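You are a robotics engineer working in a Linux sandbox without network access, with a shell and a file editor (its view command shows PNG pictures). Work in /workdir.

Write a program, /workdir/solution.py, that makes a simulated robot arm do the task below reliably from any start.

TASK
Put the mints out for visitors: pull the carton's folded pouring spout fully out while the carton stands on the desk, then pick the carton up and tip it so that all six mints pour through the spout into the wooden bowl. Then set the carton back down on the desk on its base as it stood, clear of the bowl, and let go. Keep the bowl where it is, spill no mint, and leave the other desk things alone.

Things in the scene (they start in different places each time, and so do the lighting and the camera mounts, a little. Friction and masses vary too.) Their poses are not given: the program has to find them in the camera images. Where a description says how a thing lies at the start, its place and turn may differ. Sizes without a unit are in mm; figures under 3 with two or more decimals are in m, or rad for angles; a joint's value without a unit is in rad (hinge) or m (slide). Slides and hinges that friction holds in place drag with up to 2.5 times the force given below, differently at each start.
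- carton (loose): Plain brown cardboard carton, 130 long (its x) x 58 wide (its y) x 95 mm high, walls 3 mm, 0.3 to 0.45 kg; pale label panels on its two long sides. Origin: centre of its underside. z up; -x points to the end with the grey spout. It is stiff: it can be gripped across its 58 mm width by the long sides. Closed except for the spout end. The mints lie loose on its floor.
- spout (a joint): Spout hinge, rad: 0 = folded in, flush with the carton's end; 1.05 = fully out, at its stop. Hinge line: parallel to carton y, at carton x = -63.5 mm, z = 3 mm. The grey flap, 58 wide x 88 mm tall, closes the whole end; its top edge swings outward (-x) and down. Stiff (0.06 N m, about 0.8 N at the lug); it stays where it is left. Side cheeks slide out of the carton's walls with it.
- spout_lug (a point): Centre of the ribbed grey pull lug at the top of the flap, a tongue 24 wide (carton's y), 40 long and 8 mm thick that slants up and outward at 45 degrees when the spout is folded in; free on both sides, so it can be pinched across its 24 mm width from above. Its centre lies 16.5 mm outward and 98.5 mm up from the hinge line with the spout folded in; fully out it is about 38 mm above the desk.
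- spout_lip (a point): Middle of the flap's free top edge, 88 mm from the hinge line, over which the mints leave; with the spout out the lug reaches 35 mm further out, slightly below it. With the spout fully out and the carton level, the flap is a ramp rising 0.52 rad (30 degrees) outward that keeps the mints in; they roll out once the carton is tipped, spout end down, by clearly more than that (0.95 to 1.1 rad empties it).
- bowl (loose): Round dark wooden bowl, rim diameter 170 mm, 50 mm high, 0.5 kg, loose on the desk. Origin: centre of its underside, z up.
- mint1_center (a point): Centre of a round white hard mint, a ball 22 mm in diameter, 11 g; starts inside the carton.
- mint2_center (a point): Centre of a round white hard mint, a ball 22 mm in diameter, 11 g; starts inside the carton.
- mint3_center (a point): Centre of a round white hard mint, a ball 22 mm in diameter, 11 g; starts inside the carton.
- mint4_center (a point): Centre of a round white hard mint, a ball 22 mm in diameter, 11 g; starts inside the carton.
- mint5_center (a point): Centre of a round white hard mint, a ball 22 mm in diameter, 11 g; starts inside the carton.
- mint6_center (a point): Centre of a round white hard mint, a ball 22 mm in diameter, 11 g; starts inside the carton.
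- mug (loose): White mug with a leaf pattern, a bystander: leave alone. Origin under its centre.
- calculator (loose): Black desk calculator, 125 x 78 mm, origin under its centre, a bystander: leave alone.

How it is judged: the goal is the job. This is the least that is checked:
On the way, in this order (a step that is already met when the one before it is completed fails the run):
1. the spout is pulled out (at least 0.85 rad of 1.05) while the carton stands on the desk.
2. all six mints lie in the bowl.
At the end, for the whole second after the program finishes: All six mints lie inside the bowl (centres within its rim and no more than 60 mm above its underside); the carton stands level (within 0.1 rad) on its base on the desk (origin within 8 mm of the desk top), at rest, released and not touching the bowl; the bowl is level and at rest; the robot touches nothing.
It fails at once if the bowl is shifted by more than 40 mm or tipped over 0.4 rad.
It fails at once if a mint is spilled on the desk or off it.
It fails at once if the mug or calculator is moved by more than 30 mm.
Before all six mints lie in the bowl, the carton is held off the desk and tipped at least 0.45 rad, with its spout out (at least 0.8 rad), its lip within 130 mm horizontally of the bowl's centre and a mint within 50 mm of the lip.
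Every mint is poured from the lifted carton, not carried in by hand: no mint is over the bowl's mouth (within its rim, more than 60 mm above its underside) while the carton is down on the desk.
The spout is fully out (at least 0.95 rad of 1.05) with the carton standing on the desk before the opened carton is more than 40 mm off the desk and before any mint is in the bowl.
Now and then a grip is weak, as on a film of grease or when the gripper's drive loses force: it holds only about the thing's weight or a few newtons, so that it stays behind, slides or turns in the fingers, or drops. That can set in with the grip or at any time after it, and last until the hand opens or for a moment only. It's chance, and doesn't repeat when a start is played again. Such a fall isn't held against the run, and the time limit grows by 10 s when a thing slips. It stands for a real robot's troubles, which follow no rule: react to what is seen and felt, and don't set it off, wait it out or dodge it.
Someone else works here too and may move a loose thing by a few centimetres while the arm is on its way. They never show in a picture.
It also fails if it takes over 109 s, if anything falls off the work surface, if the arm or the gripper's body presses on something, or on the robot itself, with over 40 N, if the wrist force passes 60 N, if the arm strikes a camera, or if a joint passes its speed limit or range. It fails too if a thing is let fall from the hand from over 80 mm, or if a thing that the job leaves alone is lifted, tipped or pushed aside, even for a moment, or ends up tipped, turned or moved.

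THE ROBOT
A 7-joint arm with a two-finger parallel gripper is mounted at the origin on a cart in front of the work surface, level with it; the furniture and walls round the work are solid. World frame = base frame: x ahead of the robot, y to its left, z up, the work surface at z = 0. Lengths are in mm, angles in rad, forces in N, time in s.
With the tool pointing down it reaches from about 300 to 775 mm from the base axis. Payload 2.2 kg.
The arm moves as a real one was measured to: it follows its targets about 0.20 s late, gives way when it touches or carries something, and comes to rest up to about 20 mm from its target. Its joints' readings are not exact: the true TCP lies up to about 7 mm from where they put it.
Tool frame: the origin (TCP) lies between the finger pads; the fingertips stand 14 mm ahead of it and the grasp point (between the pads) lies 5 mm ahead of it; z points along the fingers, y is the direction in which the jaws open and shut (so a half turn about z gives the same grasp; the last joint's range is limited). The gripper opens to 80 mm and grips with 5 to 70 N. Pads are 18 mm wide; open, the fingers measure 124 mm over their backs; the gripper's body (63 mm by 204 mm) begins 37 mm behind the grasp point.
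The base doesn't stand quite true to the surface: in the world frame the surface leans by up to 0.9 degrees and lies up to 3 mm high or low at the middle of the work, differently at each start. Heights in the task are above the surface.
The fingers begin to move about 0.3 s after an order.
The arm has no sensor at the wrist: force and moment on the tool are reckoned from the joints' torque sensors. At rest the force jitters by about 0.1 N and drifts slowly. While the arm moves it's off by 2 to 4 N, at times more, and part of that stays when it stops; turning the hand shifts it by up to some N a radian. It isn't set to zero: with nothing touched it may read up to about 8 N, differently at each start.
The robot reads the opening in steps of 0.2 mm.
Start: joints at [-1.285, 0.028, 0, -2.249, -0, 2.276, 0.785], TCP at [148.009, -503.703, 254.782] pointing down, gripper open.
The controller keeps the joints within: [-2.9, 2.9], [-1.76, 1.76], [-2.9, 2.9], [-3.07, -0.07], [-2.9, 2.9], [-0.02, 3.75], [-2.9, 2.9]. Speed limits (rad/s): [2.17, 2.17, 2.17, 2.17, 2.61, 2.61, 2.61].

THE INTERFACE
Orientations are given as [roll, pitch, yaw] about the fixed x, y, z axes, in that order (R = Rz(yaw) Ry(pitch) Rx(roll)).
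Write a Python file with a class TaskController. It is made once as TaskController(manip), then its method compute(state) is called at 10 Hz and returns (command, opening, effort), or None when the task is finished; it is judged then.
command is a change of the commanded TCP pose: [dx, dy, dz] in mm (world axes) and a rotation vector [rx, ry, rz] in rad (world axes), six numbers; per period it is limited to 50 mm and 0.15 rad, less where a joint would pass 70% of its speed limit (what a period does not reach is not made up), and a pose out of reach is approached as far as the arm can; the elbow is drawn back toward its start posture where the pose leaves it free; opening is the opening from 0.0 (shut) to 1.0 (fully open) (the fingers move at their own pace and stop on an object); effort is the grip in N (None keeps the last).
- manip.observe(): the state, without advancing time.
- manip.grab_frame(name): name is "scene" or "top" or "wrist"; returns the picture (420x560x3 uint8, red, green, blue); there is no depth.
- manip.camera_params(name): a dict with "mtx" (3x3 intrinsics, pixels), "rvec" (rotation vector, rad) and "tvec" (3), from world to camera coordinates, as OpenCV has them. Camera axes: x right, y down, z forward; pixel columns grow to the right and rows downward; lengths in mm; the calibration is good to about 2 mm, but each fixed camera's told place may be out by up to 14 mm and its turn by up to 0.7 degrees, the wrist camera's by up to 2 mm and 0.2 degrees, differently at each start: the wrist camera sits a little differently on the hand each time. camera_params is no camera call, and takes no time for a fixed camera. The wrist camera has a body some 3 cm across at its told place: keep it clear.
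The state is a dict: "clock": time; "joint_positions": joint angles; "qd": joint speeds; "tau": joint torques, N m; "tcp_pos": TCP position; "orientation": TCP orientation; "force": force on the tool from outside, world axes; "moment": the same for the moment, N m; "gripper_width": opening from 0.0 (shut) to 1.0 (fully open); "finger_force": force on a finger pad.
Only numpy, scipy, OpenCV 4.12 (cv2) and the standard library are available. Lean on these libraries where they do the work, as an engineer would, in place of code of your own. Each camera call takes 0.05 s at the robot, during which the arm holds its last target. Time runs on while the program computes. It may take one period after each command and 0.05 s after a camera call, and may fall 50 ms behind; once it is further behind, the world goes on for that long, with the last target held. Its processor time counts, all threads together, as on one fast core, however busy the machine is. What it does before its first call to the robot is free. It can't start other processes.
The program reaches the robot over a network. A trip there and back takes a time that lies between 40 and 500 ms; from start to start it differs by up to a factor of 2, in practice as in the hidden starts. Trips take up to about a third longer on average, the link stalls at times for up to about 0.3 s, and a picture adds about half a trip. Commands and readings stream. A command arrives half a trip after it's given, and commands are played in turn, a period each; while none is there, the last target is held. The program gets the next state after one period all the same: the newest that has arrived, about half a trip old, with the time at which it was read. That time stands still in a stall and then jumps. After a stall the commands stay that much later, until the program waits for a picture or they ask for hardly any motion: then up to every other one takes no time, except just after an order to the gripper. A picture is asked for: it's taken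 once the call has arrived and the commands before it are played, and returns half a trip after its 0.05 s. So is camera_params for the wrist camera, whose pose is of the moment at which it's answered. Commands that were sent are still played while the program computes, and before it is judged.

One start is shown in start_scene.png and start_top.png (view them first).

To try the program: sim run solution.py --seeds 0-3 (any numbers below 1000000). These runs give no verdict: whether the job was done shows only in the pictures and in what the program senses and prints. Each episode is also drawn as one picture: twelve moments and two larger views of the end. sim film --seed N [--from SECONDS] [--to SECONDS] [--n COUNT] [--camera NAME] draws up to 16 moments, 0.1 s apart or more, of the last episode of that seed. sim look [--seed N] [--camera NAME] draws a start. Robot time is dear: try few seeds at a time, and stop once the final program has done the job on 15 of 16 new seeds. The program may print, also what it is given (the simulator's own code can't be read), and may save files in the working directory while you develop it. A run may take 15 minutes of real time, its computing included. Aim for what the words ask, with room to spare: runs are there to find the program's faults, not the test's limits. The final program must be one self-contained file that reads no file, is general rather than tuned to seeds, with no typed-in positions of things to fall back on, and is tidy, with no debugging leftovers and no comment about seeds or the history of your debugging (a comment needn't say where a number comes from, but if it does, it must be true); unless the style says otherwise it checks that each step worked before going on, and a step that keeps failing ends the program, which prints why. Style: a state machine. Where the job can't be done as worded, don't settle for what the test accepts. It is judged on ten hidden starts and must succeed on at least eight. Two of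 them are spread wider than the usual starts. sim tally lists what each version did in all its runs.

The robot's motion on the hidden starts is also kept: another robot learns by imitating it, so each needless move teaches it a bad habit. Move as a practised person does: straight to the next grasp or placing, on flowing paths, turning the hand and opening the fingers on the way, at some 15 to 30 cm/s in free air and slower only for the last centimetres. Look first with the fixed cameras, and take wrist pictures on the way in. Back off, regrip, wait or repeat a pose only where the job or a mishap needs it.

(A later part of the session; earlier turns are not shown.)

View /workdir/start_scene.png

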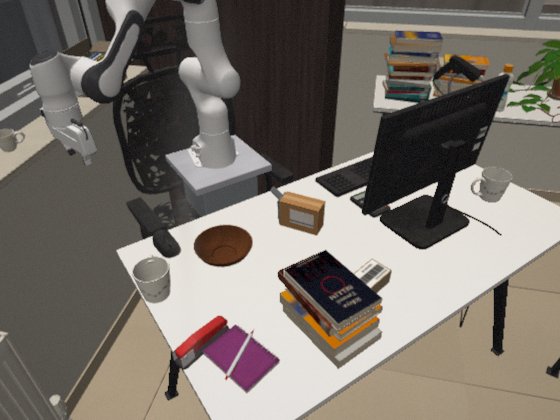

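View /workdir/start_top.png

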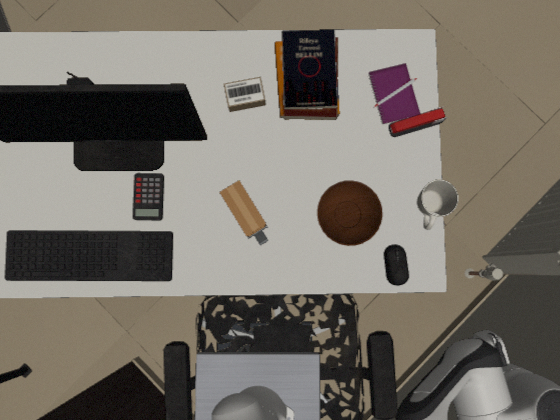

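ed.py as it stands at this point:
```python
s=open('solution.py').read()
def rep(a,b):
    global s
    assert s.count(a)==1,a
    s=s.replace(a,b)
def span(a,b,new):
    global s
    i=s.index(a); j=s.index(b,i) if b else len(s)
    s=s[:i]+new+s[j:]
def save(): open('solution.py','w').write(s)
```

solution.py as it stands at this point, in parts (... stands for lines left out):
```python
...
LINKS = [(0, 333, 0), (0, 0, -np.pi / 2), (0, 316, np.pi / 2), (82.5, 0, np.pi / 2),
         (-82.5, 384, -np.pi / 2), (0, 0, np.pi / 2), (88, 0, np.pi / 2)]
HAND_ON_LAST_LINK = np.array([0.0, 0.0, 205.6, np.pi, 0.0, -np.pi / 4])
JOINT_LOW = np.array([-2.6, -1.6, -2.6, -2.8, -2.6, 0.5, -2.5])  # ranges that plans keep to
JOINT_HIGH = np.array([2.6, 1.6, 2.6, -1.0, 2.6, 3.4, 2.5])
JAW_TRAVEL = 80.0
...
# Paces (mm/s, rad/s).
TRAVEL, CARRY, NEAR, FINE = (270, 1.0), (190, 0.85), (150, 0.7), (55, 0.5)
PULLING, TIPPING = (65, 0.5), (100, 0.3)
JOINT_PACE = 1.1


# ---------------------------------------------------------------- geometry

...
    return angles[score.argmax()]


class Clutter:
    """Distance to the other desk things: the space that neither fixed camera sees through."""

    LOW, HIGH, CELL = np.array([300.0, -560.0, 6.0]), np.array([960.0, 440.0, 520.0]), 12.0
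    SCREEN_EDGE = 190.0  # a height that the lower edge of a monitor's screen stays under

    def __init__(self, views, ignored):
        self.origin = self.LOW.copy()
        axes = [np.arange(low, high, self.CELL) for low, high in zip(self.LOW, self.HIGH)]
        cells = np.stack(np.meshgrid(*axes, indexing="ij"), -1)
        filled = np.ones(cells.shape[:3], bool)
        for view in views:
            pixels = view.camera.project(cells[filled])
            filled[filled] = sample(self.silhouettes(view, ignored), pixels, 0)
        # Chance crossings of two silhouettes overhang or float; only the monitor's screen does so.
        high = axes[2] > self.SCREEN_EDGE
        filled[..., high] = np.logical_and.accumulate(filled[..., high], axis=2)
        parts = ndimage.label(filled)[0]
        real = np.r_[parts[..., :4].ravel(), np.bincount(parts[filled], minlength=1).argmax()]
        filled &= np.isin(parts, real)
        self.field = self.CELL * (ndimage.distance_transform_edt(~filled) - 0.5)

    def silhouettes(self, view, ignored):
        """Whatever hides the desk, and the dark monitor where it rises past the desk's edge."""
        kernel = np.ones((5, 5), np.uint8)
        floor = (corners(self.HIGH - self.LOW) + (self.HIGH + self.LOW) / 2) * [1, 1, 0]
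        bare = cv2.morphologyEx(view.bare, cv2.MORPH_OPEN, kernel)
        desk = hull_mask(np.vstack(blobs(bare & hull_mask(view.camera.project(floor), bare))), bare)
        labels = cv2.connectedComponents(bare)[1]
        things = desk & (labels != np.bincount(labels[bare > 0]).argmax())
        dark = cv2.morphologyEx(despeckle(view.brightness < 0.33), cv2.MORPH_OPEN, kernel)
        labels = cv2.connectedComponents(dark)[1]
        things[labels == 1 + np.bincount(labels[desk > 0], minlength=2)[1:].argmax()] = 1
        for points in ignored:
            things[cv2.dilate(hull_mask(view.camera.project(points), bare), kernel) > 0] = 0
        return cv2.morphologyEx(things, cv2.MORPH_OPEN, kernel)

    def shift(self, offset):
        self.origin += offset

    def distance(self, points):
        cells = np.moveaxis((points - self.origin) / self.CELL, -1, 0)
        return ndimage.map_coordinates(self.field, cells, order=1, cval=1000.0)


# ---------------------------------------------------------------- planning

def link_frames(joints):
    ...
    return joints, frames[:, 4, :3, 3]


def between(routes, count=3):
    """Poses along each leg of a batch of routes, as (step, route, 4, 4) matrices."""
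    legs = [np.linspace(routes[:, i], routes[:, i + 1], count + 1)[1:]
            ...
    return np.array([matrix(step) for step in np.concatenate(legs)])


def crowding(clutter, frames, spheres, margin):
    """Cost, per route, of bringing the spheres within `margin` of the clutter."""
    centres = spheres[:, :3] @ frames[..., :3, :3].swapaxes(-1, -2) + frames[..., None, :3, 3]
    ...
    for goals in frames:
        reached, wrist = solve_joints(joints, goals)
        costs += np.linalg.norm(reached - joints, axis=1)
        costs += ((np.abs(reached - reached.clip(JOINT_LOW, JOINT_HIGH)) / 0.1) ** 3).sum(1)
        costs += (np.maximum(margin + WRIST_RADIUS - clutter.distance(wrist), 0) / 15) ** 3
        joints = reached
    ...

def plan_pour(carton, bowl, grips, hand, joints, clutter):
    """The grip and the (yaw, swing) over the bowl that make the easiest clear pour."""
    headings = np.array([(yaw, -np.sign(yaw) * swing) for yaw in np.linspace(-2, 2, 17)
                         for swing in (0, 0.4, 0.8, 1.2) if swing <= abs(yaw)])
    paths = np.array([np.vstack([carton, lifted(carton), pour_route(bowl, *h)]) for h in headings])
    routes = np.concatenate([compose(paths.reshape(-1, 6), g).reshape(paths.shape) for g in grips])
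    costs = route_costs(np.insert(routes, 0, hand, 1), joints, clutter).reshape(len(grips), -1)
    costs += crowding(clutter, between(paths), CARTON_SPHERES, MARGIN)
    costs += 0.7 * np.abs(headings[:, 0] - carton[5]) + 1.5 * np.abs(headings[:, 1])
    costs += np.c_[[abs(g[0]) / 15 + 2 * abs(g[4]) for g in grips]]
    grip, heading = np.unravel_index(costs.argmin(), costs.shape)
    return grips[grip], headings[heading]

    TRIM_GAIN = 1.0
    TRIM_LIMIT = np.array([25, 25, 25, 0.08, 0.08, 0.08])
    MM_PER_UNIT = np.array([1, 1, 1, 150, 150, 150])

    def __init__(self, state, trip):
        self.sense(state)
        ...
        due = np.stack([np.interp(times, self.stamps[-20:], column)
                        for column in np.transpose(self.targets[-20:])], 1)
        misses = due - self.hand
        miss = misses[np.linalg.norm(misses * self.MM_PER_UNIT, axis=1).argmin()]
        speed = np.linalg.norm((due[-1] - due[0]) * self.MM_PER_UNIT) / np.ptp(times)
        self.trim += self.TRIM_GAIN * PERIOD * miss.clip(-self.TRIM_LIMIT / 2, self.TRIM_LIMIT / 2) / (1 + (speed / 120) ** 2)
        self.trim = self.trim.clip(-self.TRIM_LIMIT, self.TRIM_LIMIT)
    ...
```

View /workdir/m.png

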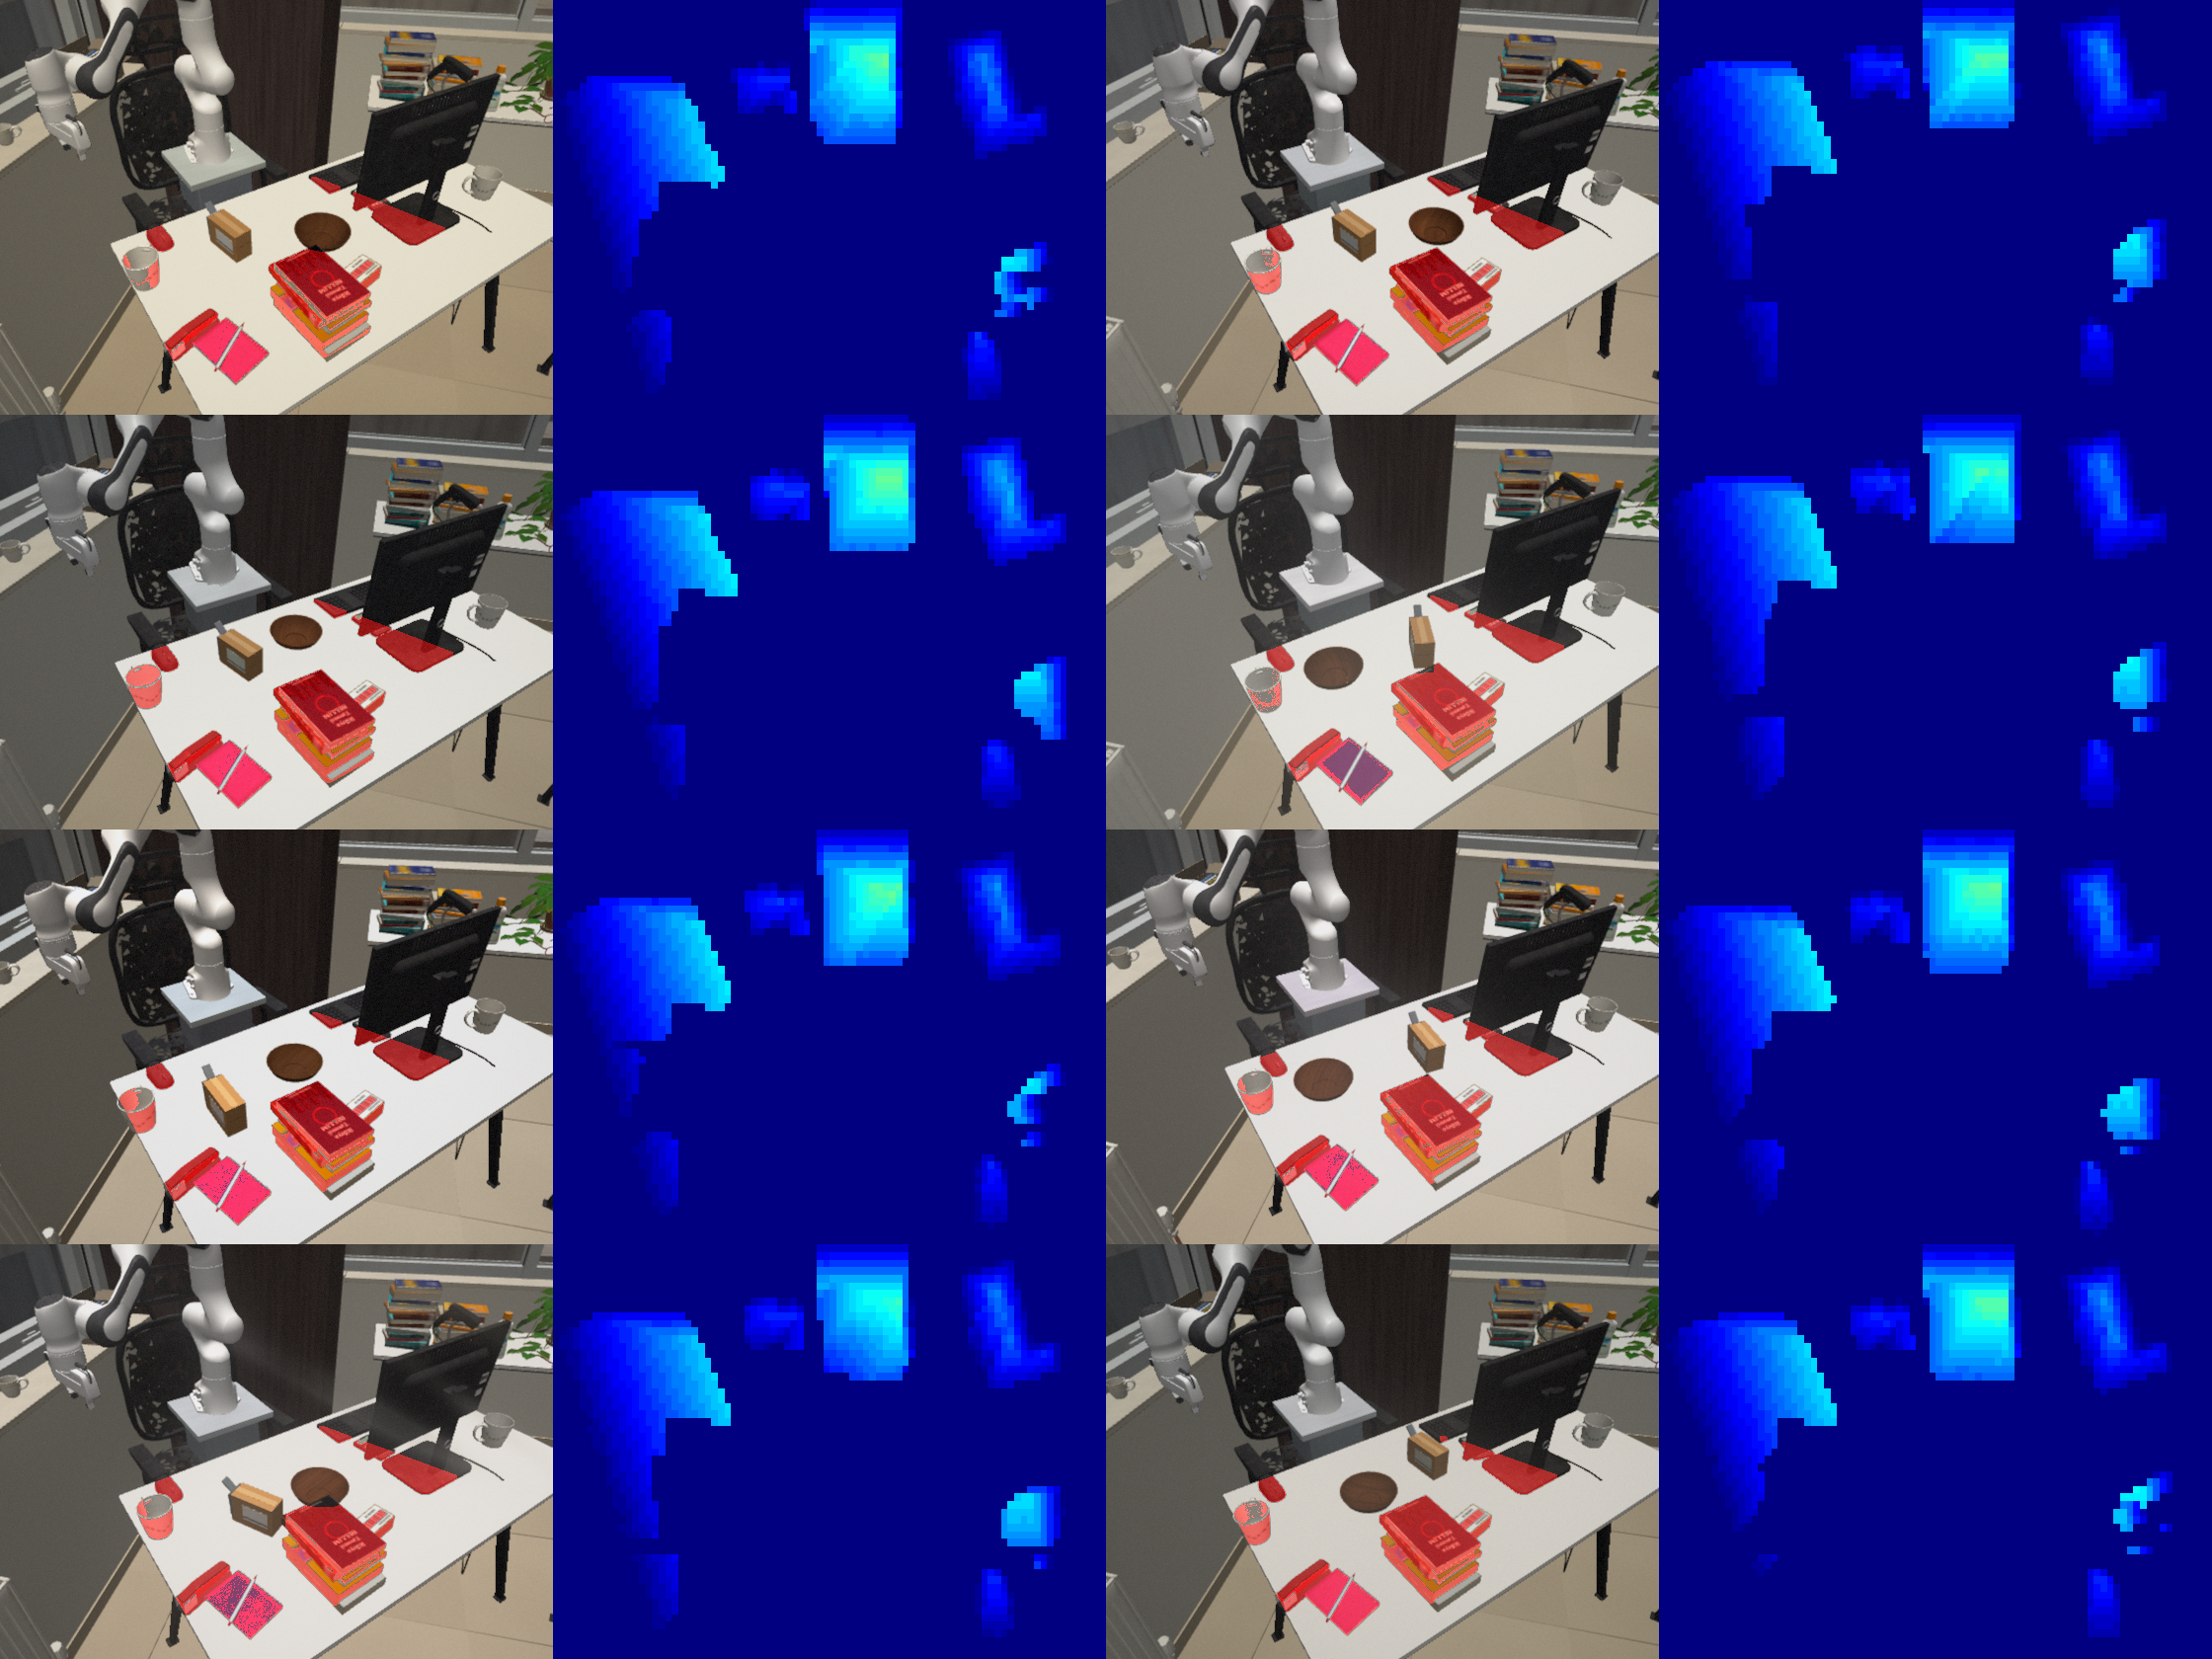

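```bash
cd /workdir; python3 - <<'E'
from ed import *
span("class Clutter:","# ---------------------------------------------------------------- planning",'''class Clutter:
    """Distance to the other desk things: the space that neither fixed camera sees through.

    Whatever reaches the top of the mapped space, as a monitor does, counts as endlessly tall.
    """

    LOW, HIGH, CELL = np.array([300.0, -560.0, 5.0]), np.array([1000.0, 800.0, 210.0]), 10.0

    def __init__(self, views, ignored):
        self.origin = self.LOW.copy()
        axes = [np.arange(low, high, self.CELL) for low, high in zip(self.LOW, self.HIGH)]
        cells = np.stack(np.meshgrid(*axes, indexing="ij"), -1)
        filled = np.ones(cells.shape[:3], bool)
        for view in views:
            pixels = view.camera.project(cells[filled])
            filled[filled] = sample(self.silhouettes(view, ignored), pixels, 0)
        # Parts that float are chance crossings of two silhouettes.
        parts = ndimage.label(filled)[0]
        filled &= np.isin(parts, np.unique(parts[..., :4]))
        self.field = self.CELL * (ndimage.distance_transform_edt(~filled) - 0.5)

    def silhouettes(self, view, ignored):
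        """Whatever hides the desk, apart from the ignored shapes."""
        kernel = np.ones((5, 5), np.uint8)
        floor = (corners(self.HIGH - self.LOW) + (self.HIGH + self.LOW) / 2) * [1, 1, 0]
        bare = cv2.morphologyEx(view.bare, cv2.MORPH_OPEN, kernel)
        desk = hull_mask(np.vstack(blobs(bare & hull_mask(view.camera.project(floor), bare))), bare)
        labels = cv2.connectedComponents(bare)[1]
        things = desk & (labels != np.bincount(labels[bare > 0]).argmax())
        for points in ignored:
            things[cv2.dilate(hull_mask(view.camera.project(points), bare), kernel) > 0] = 0
        return cv2.morphologyEx(things, cv2.MORPH_OPEN, kernel)

    def shift(self, offset):
        self.origin += offset

    def distance(self, points):
        cells = np.moveaxis((points - self.origin) / self.CELL, -1, 0)
        return ndimage.map_coordinates(self.field, cells, order=1, mode="nearest")


''')
span("def between(","def crowding",'''def between(routes):
    """Poses along each leg of a batch of routes, as (step, route, 4, 4) matrices."""
    legs = []
    for start, end in itertools.pairwise(routes.swapaxes(0, 1)):
        length = np.linalg.norm((end - start) * MM_PER_UNIT, axis=1).mean()
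        legs.append(np.linspace(start, end, 2 + int(length / 40))[1:])
    return np.array([matrix(step) for step in np.concatenate(legs)])


''')
rep("    MM_PER_UNIT = np.array([1, 1, 1, 150, 150, 150])\n","")
rep("JOINT_PACE = 1.1\n","JOINT_PACE = 1.1\nMM_PER_UNIT = np.array([1, 1, 1, 150, 150, 150])  # weighs a pose's angles against its lengths\n")
span("    headings = np.array([(yaw","    paths = ",'''    yaws = np.arctan2(bowl[1], bowl[0]) + np.linspace(-2, 2, 21)
    headings = np.array([(yaw, -np.sign(yaw) * swing) for yaw in yaws
                         for swing in (0, 0.35, 0.7) if swing <= abs(yaw)])
''')
rep("    costs += 0.7 * np.abs(headings[:, 0] - carton[5]) + 1.5 * np.abs(headings[:, 1])\n","    costs += np.linalg.norm((paths[:, 2] - carton) * MM_PER_UNIT, axis=1) / 50\n    costs += 2 * np.abs(headings[:, 1])\n")
rep("0.5, -2.5]","0.5, -2.6]");rep("3.4, 2.5]","3.45, 2.6]")
rep("JOINT_HIGH)) / 0.1) ** 3","JOINT_HIGH)) / 0.06) ** 3")
import ed
ed.s=ed.s.replace("self.MM_PER_UNIT","MM_PER_UNIT")
save()
E
sed -i 's/\[None\],5)/[None])/g' t4.py; python3 t4.py | cut -c1-190; python3 t1.py | head -8
```

View /workdir/m.png

```text
0 [592.   6.] -0.48 [ 544. -264.] vp 0.15 pull 0.30 0.15 q4 -2.44| grip -5 0.10 yaw 0.95 -0.3 q4 -1.9 q5 1.3 q6 2.5 q7 1.4 []
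1 [ 525. -199.] 0.17 [653.  45.] vp 0.15 pull 0.30 -0.25 q4 -2.67| grip -5 0.42 yaw -1.53 0.7 q4 -1.7 q5 0.8 q6 2.6 q7 2.4 [(2, (4, 'mon'))]
2 [ 528. -184.] 0.21 [612.  54.] vp 0.15 pull 0.30 -0.25 q4 -2.67| grip -5 0.42 yaw -1.51 0.3 q4 -1.8 q5 0.8 q6 2.4 q7 2.7 [(2, (18, 'mon'))]
3 [ 524. -177.] 0.25 [506.  32.] vp 0.15 pull 0.30 -0.05 q4 -2.63| grip -5 0.42 yaw -0.74 0.0 q4 -1.8 q5 1.2 q6 2.7 q7 2.6 []
4 [591.  55.] -0.14 [ 559. -277.] vp 0.15 pull 0.30 -0.25 q4 -2.68| grip -5 0.10 yaw 0.94 -0.3 q4 -1.8 q5 1.3 q6 2.5 q7 1.4 []
5 [ 639. -273.] -0.00 [587. -13.] vp -0.15 pull 0.30 0.15 q4 -2.10| grip -5 0.42 yaw -1.22 0.3 q4 -1.1 q5 1.0 q6 2.7 q7 2.5 []
6 [549. 104.] 0.08 [ 591. -140.] vp 0.15 pull 0.30 -0.25 q4 -2.81| grip -25 0.00 yaw 1.37 -0.0 q4 -1.9 q5 1.0 q6 2.7 q7 1.5 []
7 [ 637. -209.] 0.44 [650.  -5.] vp -0.05 pull 0.30 0.15 q4 -2.07| grip -5 0.28 yaw -1.61 0.7 q4 -1.5 q5 1.0 q6 2.6 q7 2.6 []
8 [506. 161.] 0.62 [ 658. -205.] vp 0.15 pull 0.30 -0.05 q4 -2.78| grip -40 -0.10 yaw 1.70 -0.0 q4 -1.0 q5 0.8 q6 2.9 q7 1.5 []
9 [ 578. -252.] 0.26 [678.  11.] vp -0.15 pull 0.30 0.15 q4 -2.25| grip -5 0.42 yaw -1.78 0.7 q4 -1.5 q5 0.7 q6 2.5 q7 2.4 [(2, (20, 'mon')), (3, (19, 'book'))]
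10 [631.  20.] -0.06 [ 615. -302.] vp 0.15 pull 0.30 -0.25 q4 -2.60| grip -45 -0.30 yaw -1.06 0.0 q4 -1.6 q5 0.5 q6 3.5 q7 2.5 []
11 [ 613. -174.] -0.31 [614.  42.] vp 0.15 pull 0.30 -0.25 q4 -2.59| grip -5 0.42 yaw -1.53 0.3 q4 -1.4 q5 0.8 q6 2.4 q7 2.7 []
12 [ 533. -204.] 0.01 [614.  55.] vp 0.15 pull 0.30 -0.25 q4 -2.71| grip -5 0.42 yaw -1.51 0.3 q4 -1.8 q5 0.8 q6 2.4 q7 2.7 [(2, (17, 'mon'))]
13 [635.  60.] 0.29 [ 545. -286.] vp 0.05 pull 0.10 -0.25 q4 -2.57| grip -40 -0.10 yaw 0.92 -0.3 q4 -1.9 q5 1.5 q6 2.7 q7 1.6 []
14 [ 523. -231.] -0.02 [594.  75.] vp 0.15 pull 0.30 -0.25 q4 -2.70| grip -5 0.42 yaw -1.28 0.0 q4 -1.8 q5 0.8 q6 2.4 q7 2.8 [(2, (14, 'mon'))]
15 [ 632. -289.] -0.21 [631.  16.] vp -0.15 pull 0.30 0.15 q4 -2.14| grip -5 0.42 yaw -1.38 0.3 q4 -1.0 q5 0.8 q6 2.5 q7 2.5 []
16 [ 517. -185.] -0.13 [528. 118.] vp 0.15 pull 0.30 -0.25 q4 -2.82| grip -5 0.42 yaw -1.58 0.7 q4 -1.9 q5 1.0 q6 2.5 q7 2.7 []
17 [ 573. -290.] -0.15 [602.  48.] vp -0.05 pull -0.10 -0.25 q4 -2.52| grip -5 0.42 yaw -1.52 0.3 q4 -1.4 q5 0.8 q6 2.4 q7 2.7 [(2, (18, 'mug'))]
18 [ 494. -219.] 0.30 [570.  94.] vp 0.15 pull 0.30 -0.25 q4 -2.63| grip -5 0.42 yaw -1.64 0.7 q4 -2.0 q5 1.0 q6 2.5 q7 2.6 [(2, (20, 'mon'))]
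19 [ 526. -185.] -0.41 [620.  40.] vp 0.15 pull 0.30 -0.25 q4 -2.82| grip -5 0.42 yaw -1.54 0.3 q4 -1.8 q5 0.8 q6 2.4 q7 2.6 []
20 [650. -41.] -0.12 [ 620. -348.] vp 0.15 pull 0.30 -0.25 q4 -2.54| grip -25 0.00 yaw -0.91 0.7 q4 -0.9 q5 0.5 q6 3.6 q7 1.1 []
21 [ 520. -101.] -0.32 [ 643. -288.] vp 0.15 pull 0.30 -0.05 q4 -2.81| grip -5 0.42 yaw 1.58 -0.3 q4 -1.5 q5 0.5 q6 2.3 q7 1.2 []
22 [585.   3.] -0.27 [ 600. -287.] vp 0.15 pull 0.30 -0.05 q4 -2.62| grip -5 0.28 yaw 1.15 -0.7 q4 -1.7 q5 1.0 q6 2.6 q7 1.1 []
23 [549. 132.] -0.15 [ 597. -252.] vp 0.15 pull 0.30 -0.25 q4 -2.69| grip -40 -0.10 yaw 1.20 -0.7 q4 -1.8 q5 1.6 q6 2.8 q7 1.6 []
24 [ 545. -174.] -0.10 [568.  82.] vp 0.15 pull 0.30 -0.25 q4 -2.76| grip -5 0.42 yaw -1.66 0.7 q4 -1.8 q5 1.0 q6 2.5 q7 2.7 []
25 [660. -16.] -0.14 [ 634. -187.] vp 0.05 pull 0.30 -0.25 q4 -2.51| grip -25 0.00 yaw 1.31 -0.0 q4 -1.6 q5 0.9 q6 2.5 q7 1.4 []
26 [ 484. -245.] -0.60 [594.  69.] vp 0.15 pull 0.30 -0.05 q4 -2.77| grip -5 0.42 yaw -1.28 0.0 q4 -1.8 q5 0.8 q6 2.4 q7 2.8 [(2, (19, 'mon'))]
27 [ 649. -132.] -0.40 [ 505. -219.] vp 0.15 pull 0.30 -0.25 q4 -2.48| grip -25 0.00 yaw 0.79 -0.0 q4 -1.9 q5 1.3 q6 2.7 q7 1.6 []
28 [690.  50.] -0.59 [ 484. -226.] vp -0.15 pull -0.25 -0.25 q4 -2.18| grip -5 0.42 yaw 0.56 -0.0 q4 -1.2 q5 1.0 q6 2.6 q7 1.7 [(1, (18, 'mon')), (2, (-34, 'mon'))]
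29 [ 642. -109.] 0.38 [607.  84.] vp 0.15 pull 0.30 -0.25 q4 -2.41| grip -5 0.42 yaw -1.66 0.3 q4 -1.4 q5 0.7 q6 2.4 q7 2.8 [(2, (2, 'mon'))]
30 [682.  22.] 0.72 [ 588. -209.] vp 0.15 pull 0.30 -0.25 q4 -2.23| grip -45 -0.30 yaw 1.06 -0.3 q4 -1.8 q5 1.6 q6 2.8 q7 1.8 []
31 [ 541. -177.] 0.26 [642.  -0.] vp 0.15 pull 0.30 -0.05 q4 -2.58| grip -5 0.28 yaw -1.60 0.7 q4 -1.8 q5 1.1 q6 2.6 q7 2.6 []
32 [520. -90.] 0.22 [ 590. -278.] vp 0.15 pull 0.30 -0.05 q4 -2.77| grip -5 0.28 yaw 1.16 -0.7 q4 -1.7 q5 1.0 q6 2.6 q7 1.0 []
33 [ 642. -229.] -0.08 [573. -77.] vp 0.05 pull 0.30 -0.25 q4 -2.42| grip -5 0.10 yaw 1.47 -0.0 q4 -1.6 q5 0.9 q6 2.5 q7 1.5 []
34 [580. 139.] 0.05 [ 647. -126.] vp 0.05 pull 0.10 -0.25 q4 -2.68| grip -45 -0.30 yaw 1.81 -0.3 q4 -1.5 q5 1.0 q6 3.1 q7 1.5 []
35 [ 520. -270.] 0.41 [520.  35.] vp -0.05 pull -0.25 -0.25 q4 -2.40| grip -5 0.42 yaw -0.73 0.0 q4 -1.7 q5 1.2 q6 2.7 q7 2.6 [(3, (5, 'mouse'))]
36 [575. -82.] -0.42 [ 608. -300.] vp 0.15 pull 0.30 -0.05 q4 -2.63| grip -5 0.42 yaw 1.34 -0.7 q4 -1.7 q5 0.7 q6 2.4 q7 1.1 []
37 [ 495. -177.] 0.19 [607.  92.] vp 0.15 pull 0.30 -0.05 q4 -2.73| grip -5 0.42 yaw -1.65 0.3 q4 -1.9 q5 0.7 q6 2.4 q7 2.8 [(2, (-5, 'mon'))]
38 [626.  80.] 0.09 [ 557. -301.] vp -0.05 pull 0.10 -0.25 q4 -2.60| grip -40 -0.10 yaw 0.90 -0.7 q4 -1.8 q5 1.9 q6 2.7 q7 1.8 [(3, (17, 'mon'))]
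39 [ 566. -130.] 0.05 [574. 122.] vp 0.15 pull 0.30 -0.25 q4 -2.72| grip -5 0.42 yaw -1.79 0.7 q4 -1.7 q5 0.9 q6 2.5 q7 2.7 [(2, (10, 'mon'))]
40 [ 601. -271.] -0.73 [538.  17.] vp 0.05 pull 0.30 -0.25 q4 -2.47| grip -5 0.42 yaw -0.97 0.0 q4 -1.3 q5 1.0 q6 2.6 q7 2.6 []
41 [619. -19.] 0.07 [ 595. -167.] vp 0.15 pull 0.30 -0.25 q4 -2.64| grip -5 0.10 yaw 1.13 -0.0 q4 -1.8 q5 1.0 q6 2.5 q7 1.4 []
42 [583.  43.] 0.21 [ 543. -175.] vp 0.15 pull 0.30 -0.25 q4 -2.74| grip -5 0.10 yaw 0.89 -0.0 q4 -1.9 q5 1.2 q6 2.6 q7 1.5 []
43 [686.  44.] -0.21 [ 609. -316.] vp -0.15 pull -0.25 -0.25 q4 -2.37| grip -45 -0.30 yaw -1.08 0.0 q4 -1.6 q5 0.7 q6 3.5 q7 2.8 [(2, (21, 'mon')), (3, (15, 'book'))]
44 [501.  85.] 0.52 [ 652. -280.] vp 0.15 pull 0.30 -0.05 q4 -2.84| grip -5 0.28 yaw 1.59 -0.3 q4 -1.4 q5 0.7 q6 2.3 q7 1.2 []
45 [563.  51.] 0.48 [ 644. -194.] vp 0.15 pull 0.30 -0.25 q4 -2.72| grip -5 0.10 yaw 1.51 -0.0 q4 -1.5 q5 0.7 q6 2.5 q7 1.4 []
46 [ 606. -244.] -0.32 [605. -92.] vp 0.15 pull 0.30 -0.25 q4 -2.54| grip -5 0.42 yaw -1.35 0.0 q4 -1.3 q5 0.8 q6 2.5 q7 2.6 []
47 [529. -86.] -0.06 [ 658. -224.] vp 0.15 pull 0.30 -0.05 q4 -2.80| grip -5 0.10 yaw 1.67 -0.0 q4 -1.2 q5 0.6 q6 2.5 q7 1.4 []
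48 [563. 103.] -0.32 [ 556. -280.] vp 0.15 pull 0.10 -0.25 q4 -2.61| grip -25 0.00 yaw 0.93 -0.3 q4 -1.9 q5 1.4 q6 2.7 q7 1.5 []
49 [ 561. -119.] 0.65 [550.  46.] vp 0.15 pull 0.30 -0.25 q4 -2.47| grip -5 0.42 yaw -0.92 0.0 q4 -1.7 q5 1.0 q6 2.6 q7 2.6 []
50 [648. -36.] 0.48 [ 607. -277.] vp 0.15 pull 0.30 -0.25 q4 -2.42| grip -5 0.42 yaw 1.57 -0.0 q4 -1.4 q5 0.5 q6 2.4 q7 1.4 []
51 [ 603. -262.] 0.15 [587. -69.] vp -0.15 pull 0.30 0.15 q4 -2.19| grip -5 0.42 yaw -1.12 0.0 q4 -1.3 q5 0.9 q6 2.6 q7 2.5 [(1, (20, 'mug'))]
52 [ 551. -308.] -0.74 [639.  12.] vp 0.05 pull 0.30 -0.25 q4 -2.57| grip -25 0.20 yaw -1.58 0.7 q4 -1.8 q5 1.3 q6 2.6 q7 2.8 []
53 [ 539. -193.] -0.09 [530. -15.] vp 0.15 pull 0.30 -0.25 q4 -2.75| grip -5 0.42 yaw -0.83 0.0 q4 -1.7 q5 1.1 q6 2.7 q7 2.5 []
54 [ 567. -267.] -0.08 [491.  -9.] vp 0.05 pull 0.10 -0.25 q4 -2.55| grip -5 0.42 yaw -0.82 0.0 q4 -1.5 q5 1.2 q6 2.7 q7 2.6 []
55 [ 547. -237.] -0.00 [566.  73.] vp 0.15 pull 0.30 -0.25 q4 -2.63| grip -5 0.42 yaw -1.67 0.7 q4 -1.7 q5 1.0 q6 2.5 q7 2.7 []
56 [672. -22.] 0.17 [ 555. -204.] vp 0.15 pull 0.30 -0.25 q4 -2.46| grip -5 0.10 yaw 1.05 -0.0 q4 -1.6 q5 1.1 q6 2.5 q7 1.4 []
57 [555.  46.] -0.34 [ 644. -220.] vp 0.15 pull 0.30 0.15 q4 -2.57| grip -5 0.10 yaw 1.47 -0.0 q4 -1.4 q5 0.7 q6 2.5 q7 1.4 []
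58 [588. -90.] -0.24 [ 616. -301.] vp 0.15 pull 0.30 -0.25 q4 -2.71| grip -5 0.42 yaw 1.54 -0.0 q4 -1.4 q5 0.4 q6 2.3 q7 1.4 []
59 [513.   7.] -0.20 [ 563. -160.] vp 0.15 pull 0.30 0.15 q4 -2.74| grip -5 0.10 yaw 0.92 -0.0 q4 -1.9 q5 1.2 q6 2.6 q7 1.4 []
60 [ 611. -176.] 0.60 [519. -48.] vp 0.15 pull 0.30 -0.05 q4 -2.22| grip -5 0.10 yaw 1.11 -0.0 q4 -1.8 q5 1.3 q6 2.6 q7 1.5 []
61 [ 626. -185.] 0.25 [646. 109.] vp 0.15 pull 0.30 -0.25 q4 -2.41| grip -5 0.42 yaw -1.63 0.3 q4 -1.4 q5 0.7 q6 2.3 q7 2.7 [(2, (-29, 'mon'))]
62 [ 561. -110.] -0.20 [627.  25.] vp 0.15 pull 0.30 -0.25 q4 -2.78| grip -5 0.42 yaw -1.36 0.3 q4 -1.6 q5 0.8 q6 2.5 q7 2.5 []
63 [641.  84.] 0.07 [ 623. -287.] vp -0.05 pull 0.10 -0.25 q4 -2.55| grip -45 -0.30 yaw -1.03 0.0 q4 -1.6 q5 0.5 q6 3.5 q7 2.5 [(3, (7, 'mon'))]
64 [631.  56.] -0.28 [ 596. -187.] vp -0.05 pull 0.10 0.10 q4 -2.36| grip -45 -0.30 yaw 1.10 -0.3 q4 -1.9 q5 1.4 q6 3.0 q7 1.7 []
65 [632. -33.] 0.25 [ 570. -286.] vp 0.15 pull 0.30 -0.25 q4 -2.56| grip -5 0.28 yaw 1.14 -0.7 q4 -1.6 q5 1.1 q6 2.6 q7 1.1 []
66 [644.  67.] 0.02 [ 624. -318.] vp -0.05 pull 0.10 -0.25 q4 -2.55| grip -45 -0.30 yaw -1.07 0.0 q4 -1.5 q5 0.5 q6 3.4 q7 2.6 []
67 [ 524. -304.] -0.43 [ 573. -108.] vp 0.15 pull 0.30 -0.25 q4 -2.68| grip -45 -0.30 yaw 0.81 -0.0 q4 -2.1 q5 1.6 q6 3.1 q7 1.8 []
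68 [638.  43.] 0.27 [ 632. -152.] vp 0.05 pull 0.30 -0.25 q4 -2.56| grip -40 -0.10 yaw 1.16 -0.0 q4 -1.8 q5 1.1 q6 2.7 q7 1.5 []
69 [635. -59.] 0.09 [ 530. -219.] vp 0.15 pull 0.30 -0.25 q4 -2.57| grip -5 0.10 yaw 0.81 -0.0 q4 -1.8 q5 1.2 q6 2.6 q7 1.4 []
70 [526.  68.] 0.29 [ 631. -164.] vp 0.15 pull 0.30 -0.05 q4 -2.81| grip -5 0.10 yaw 1.55 -0.0 q4 -1.6 q5 0.8 q6 2.6 q7 1.5 []
71 [533. 116.] 0.13 [ 630. -224.] vp 0.15 pull 0.30 -0.05 q4 -2.77| grip -5 0.10 yaw 1.66 -0.0 q4 -1.4 q5 0.7 q6 2.5 q7 1.5 []
72 [ 628. -262.] -0.42 [595.  43.] vp 0.05 pull 0.30 -0.25 q4 -2.45| grip -5 0.42 yaw -1.13 0.0 q4 -1.1 q5 0.8 q6 2.5 q7 2.6 []
73 [ 552. -306.] -0.69 [588. -50.] vp 0.05 pull 0.30 -0.25 q4 -2.58| grip -40 -0.10 yaw 1.52 -0.0 q4 -1.9 q5 1.0 q6 2.7 q7 1.6 []
74 [601. -93.] 0.09 [ 588. -276.] vp 0.15 pull 0.30 -0.25 q4 -2.65| grip -5 0.28 yaw 1.16 -0.7 q4 -1.7 q5 1.0 q6 2.6 q7 1.0 []
75 [ 624. -170.] 0.08 [607.  55.] vp 0.15 pull 0.30 -0.25 q4 -2.50| grip -5 0.42 yaw -1.51 0.3 q4 -1.4 q5 0.8 q6 2.4 q7 2.7 [(2, (19, 'mon'))]
76 [ 628. -217.] -0.55 [520.  68.] vp 0.15 pull 0.30 -0.25 q4 -2.47| grip -5 0.42 yaw -1.07 0.3 q4 -1.3 q5 1.1 q6 2.7 q7 2.6 []
77 [533. -69.] -0.30 [ 528. -308.] vp 0.15 pull 0.30 -0.05 q4 -2.78| grip -5 0.42 yaw 0.87 -0.3 q4 -1.7 q5 0.9 q6 2.5 q7 1.0 []
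78 [ 557. -334.] -0.33 [539.   6.] vp -0.05 pull -0.10 -0.25 q4 -2.53| grip -45 -0.30 yaw 1.81 -0.0 q4 -1.9 q5 1.0 q6 3.0 q7 1.8 [(2, (9, 'mug')), (3, (15, 'mouse'))]
79 [549.  91.] 0.21 [ 570. -299.] vp 0.15 pull 0.30 -0.25 q4 -2.83| grip -5 0.10 yaw 1.12 -0.7 q4 -1.8 q5 1.4 q6 2.5 q7 1.3 []
80 [583. -69.] -0.35 [ 575. -219.] vp 0.15 pull 0.30 -0.25 q4 -2.70| grip -5 0.28 yaw 1.04 -0.0 q4 -1.8 q5 0.9 q6 2.4 q7 1.3 []
81 [ 530. -305.] -0.27 [561.  46.] vp 0.05 pull 0.30 -0.25 q4 -2.64| grip -45 -0.30 yaw 2.08 -0.0 q4 -1.6 q5 0.8 q6 3.1 q7 1.7 []
82 [ 616. -318.] 0.33 [548.  21.] vp -0.15 pull 0.30 -0.25 q4 -2.12| grip -5 0.42 yaw -0.96 0.0 q4 -1.2 q5 1.0 q6 2.6 q7 2.6 [(1, (-16, 'mug')), (3, (18, 'mug'))]
83 [ 570. -165.] 0.19 [627.  61.] vp 0.15 pull 0.30 -0.25 q4 -2.61| grip -5 0.42 yaw -1.50 0.3 q4 -1.7 q5 0.8 q6 2.4 q7 2.6 [(2, (10, 'mon'))]
84 [632. -33.] 0.50 [ 610. -312.] vp 0.15 pull 0.30 -0.25 q4 -2.46| grip -5 0.42 yaw 1.33 -0.7 q4 -1.5 q5 0.7 q6 2.4 q7 0.9 []
85 [ 586. -164.] -0.16 [579.  31.] vp 0.15 pull 0.30 -0.25 q4 -2.67| grip -5 0.42 yaw -1.15 0.0 q4 -1.6 q5 0.9 q6 2.5 q7 2.7 []
86 [554.  77.] -0.04 [ 625. -180.] vp 0.15 pull 0.30 -0.25 q4 -2.79| grip -25 0.00 yaw 1.32 -0.0 q4 -1.7 q5 0.9 q6 2.7 q7 1.5 []
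87 [613.  89.] 0.60 [ 653. -225.] vp 0.05 pull 0.10 -0.25 q4 -2.54| grip -40 -0.10 yaw 1.67 -0.3 q4 -1.4 q5 0.9 q6 2.7 q7 1.4 [(3, (17, 'mon'))]
88 [ 543. -259.] 0.32 [534.  29.] vp -0.15 pull -0.25 -0.25 q4 -2.42| grip -5 0.42 yaw -0.75 0.0 q4 -1.7 q5 1.1 q6 2.7 q7 2.5 [(3, (15, 'mouse'))]
89 [ 579. -131.] -0.50 [557. 120.] vp 0.15 pull 0.30 -0.25 q4 -2.67| grip -5 0.42 yaw -1.59 0.7 q4 -1.7 q5 1.0 q6 2.5 q7 2.7 [(2, (23, 'mon'))]
90 [514. -41.] 0.07 [ 570. -286.] vp 0.15 pull 0.30 0.15 q4 -2.74| grip -5 0.28 yaw 1.13 -0.7 q4 -1.8 q5 1.1 q6 2.6 q7 1.1 []
91 [530.  14.] -0.22 [ 643. -171.] vp 0.15 pull 0.30 -0.05 q4 -2.79| grip -5 0.10 yaw 1.54 -0.0 q4 -1.5 q5 0.7 q6 2.6 q7 1.4 []
92 [ 606. -337.] -0.27 [575. -77.] vp -0.15 pull -0.25 -0.25 q4 -2.38| grip -5 0.42 yaw -0.93 0.0 q4 -1.0 q5 1.0 q6 2.7 q7 2.4 [(2, (10, 'mug'))]
93 [ 569. -342.] -0.63 [665.  20.] vp -0.05 pull -0.10 -0.25 q4 -2.50| grip -45 -0.30 yaw 2.03 -0.0 q4 -1.0 q5 0.8 q6 3.0 q7 1.5 [(2, (-27, 'mon')), (3, (12, 'mug'))]
94 [509. 130.] 0.12 [ 638. -197.] vp 0.15 pull 0.30 -0.05 q4 -2.82| grip -5 0.10 yaw 1.50 -0.0 q4 -1.5 q5 0.8 q6 2.6 q7 1.4 []
95 [ 522. -301.] -0.43 [653. 148.] vp 0.15 pull 0.30 -0.25 q4 -2.69| grip -5 0.42 yaw -1.78 0.7 q4 -1.6 q5 0.7 q6 2.4 q7 2.6 [(2, (-35, 'mon')), (3, (-4, 'mon'))]
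96 [680.   1.] 0.12 [ 562. -250.] vp 0.05 pull 0.30 -0.25 q4 -2.45| grip -40 -0.10 yaw 1.18 -0.7 q4 -1.9 q5 1.7 q6 2.6 q7 1.7 []
97 [ 615. -157.] -0.30 [594.  57.] vp 0.15 pull 0.30 -0.25 q4 -2.59| grip -5 0.42 yaw -1.50 0.3 q4 -1.4 q5 0.8 q6 2.4 q7 2.7 [(2, (22, 'mon'))]
98 [ 612. -252.] -0.19 [557.  43.] vp 0.05 pull 0.30 -0.25 q4 -2.49| grip -5 0.42 yaw -0.92 0.0 q4 -1.3 q5 1.0 q6 2.6 q7 2.6 []
99 [ 651. -196.] 0.62 [514.   5.] vp 0.15 pull 0.30 0.15 q4 -1.97| grip -45 -0.30 yaw -0.79 0.0 q4 -1.8 q5 0.5 q6 3.4 q7 2.1 []
0.16278007200000033
[ 513.6   -175.002    0.166] [638.21   66.302] [ 23.15 -23.68] 0.96 [-1.17   1.229 -0.051] 0.99 0.15 0.31
[ 533.699 -176.536    0.195] [619.873  63.193] [-16.829   6.577] 1.00 [ 5.96  -0.546 -0.06 ] 0.94 0.12 0.23
[ 519.123 -183.676    0.25 ] [501.362  25.242] [16.175 -1.874] 0.95 [-5.486  5.638 -0.075] 0.86 0.19 0.27
[596.062  12.481  -0.505] [ 544.555 -257.122] [-27.349  11.817] 0.74 [-7.178 12.435 -0.002] 0.78 0.20 0.27
[ 626.48  -267.819   -0.016] [580.381 -10.208] [-3.965 -7.218] 1.00 [ 6.751 -1.54  -0.011] 0.97 0.16 0.27
[577.954  66.508  -0.142] [ 542.879 -261.118] [-11.384  -6.3  ] 1.00 [-1.942  8.339 -0.009] 0.96 0.16 0.37
[ 632.571 -202.819    0.462] [646.786  -0.041] [-12.899  17.145] 0.79 [ 3.118 -3.123 -0.016] 0.93 0.12 0.23
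[541.964 105.159   0.087] [ 584.556 -138.213] [0.067 4.806] 1.00 [-3.574  3.744 -0.042] 0.96 0.17 0.26
```

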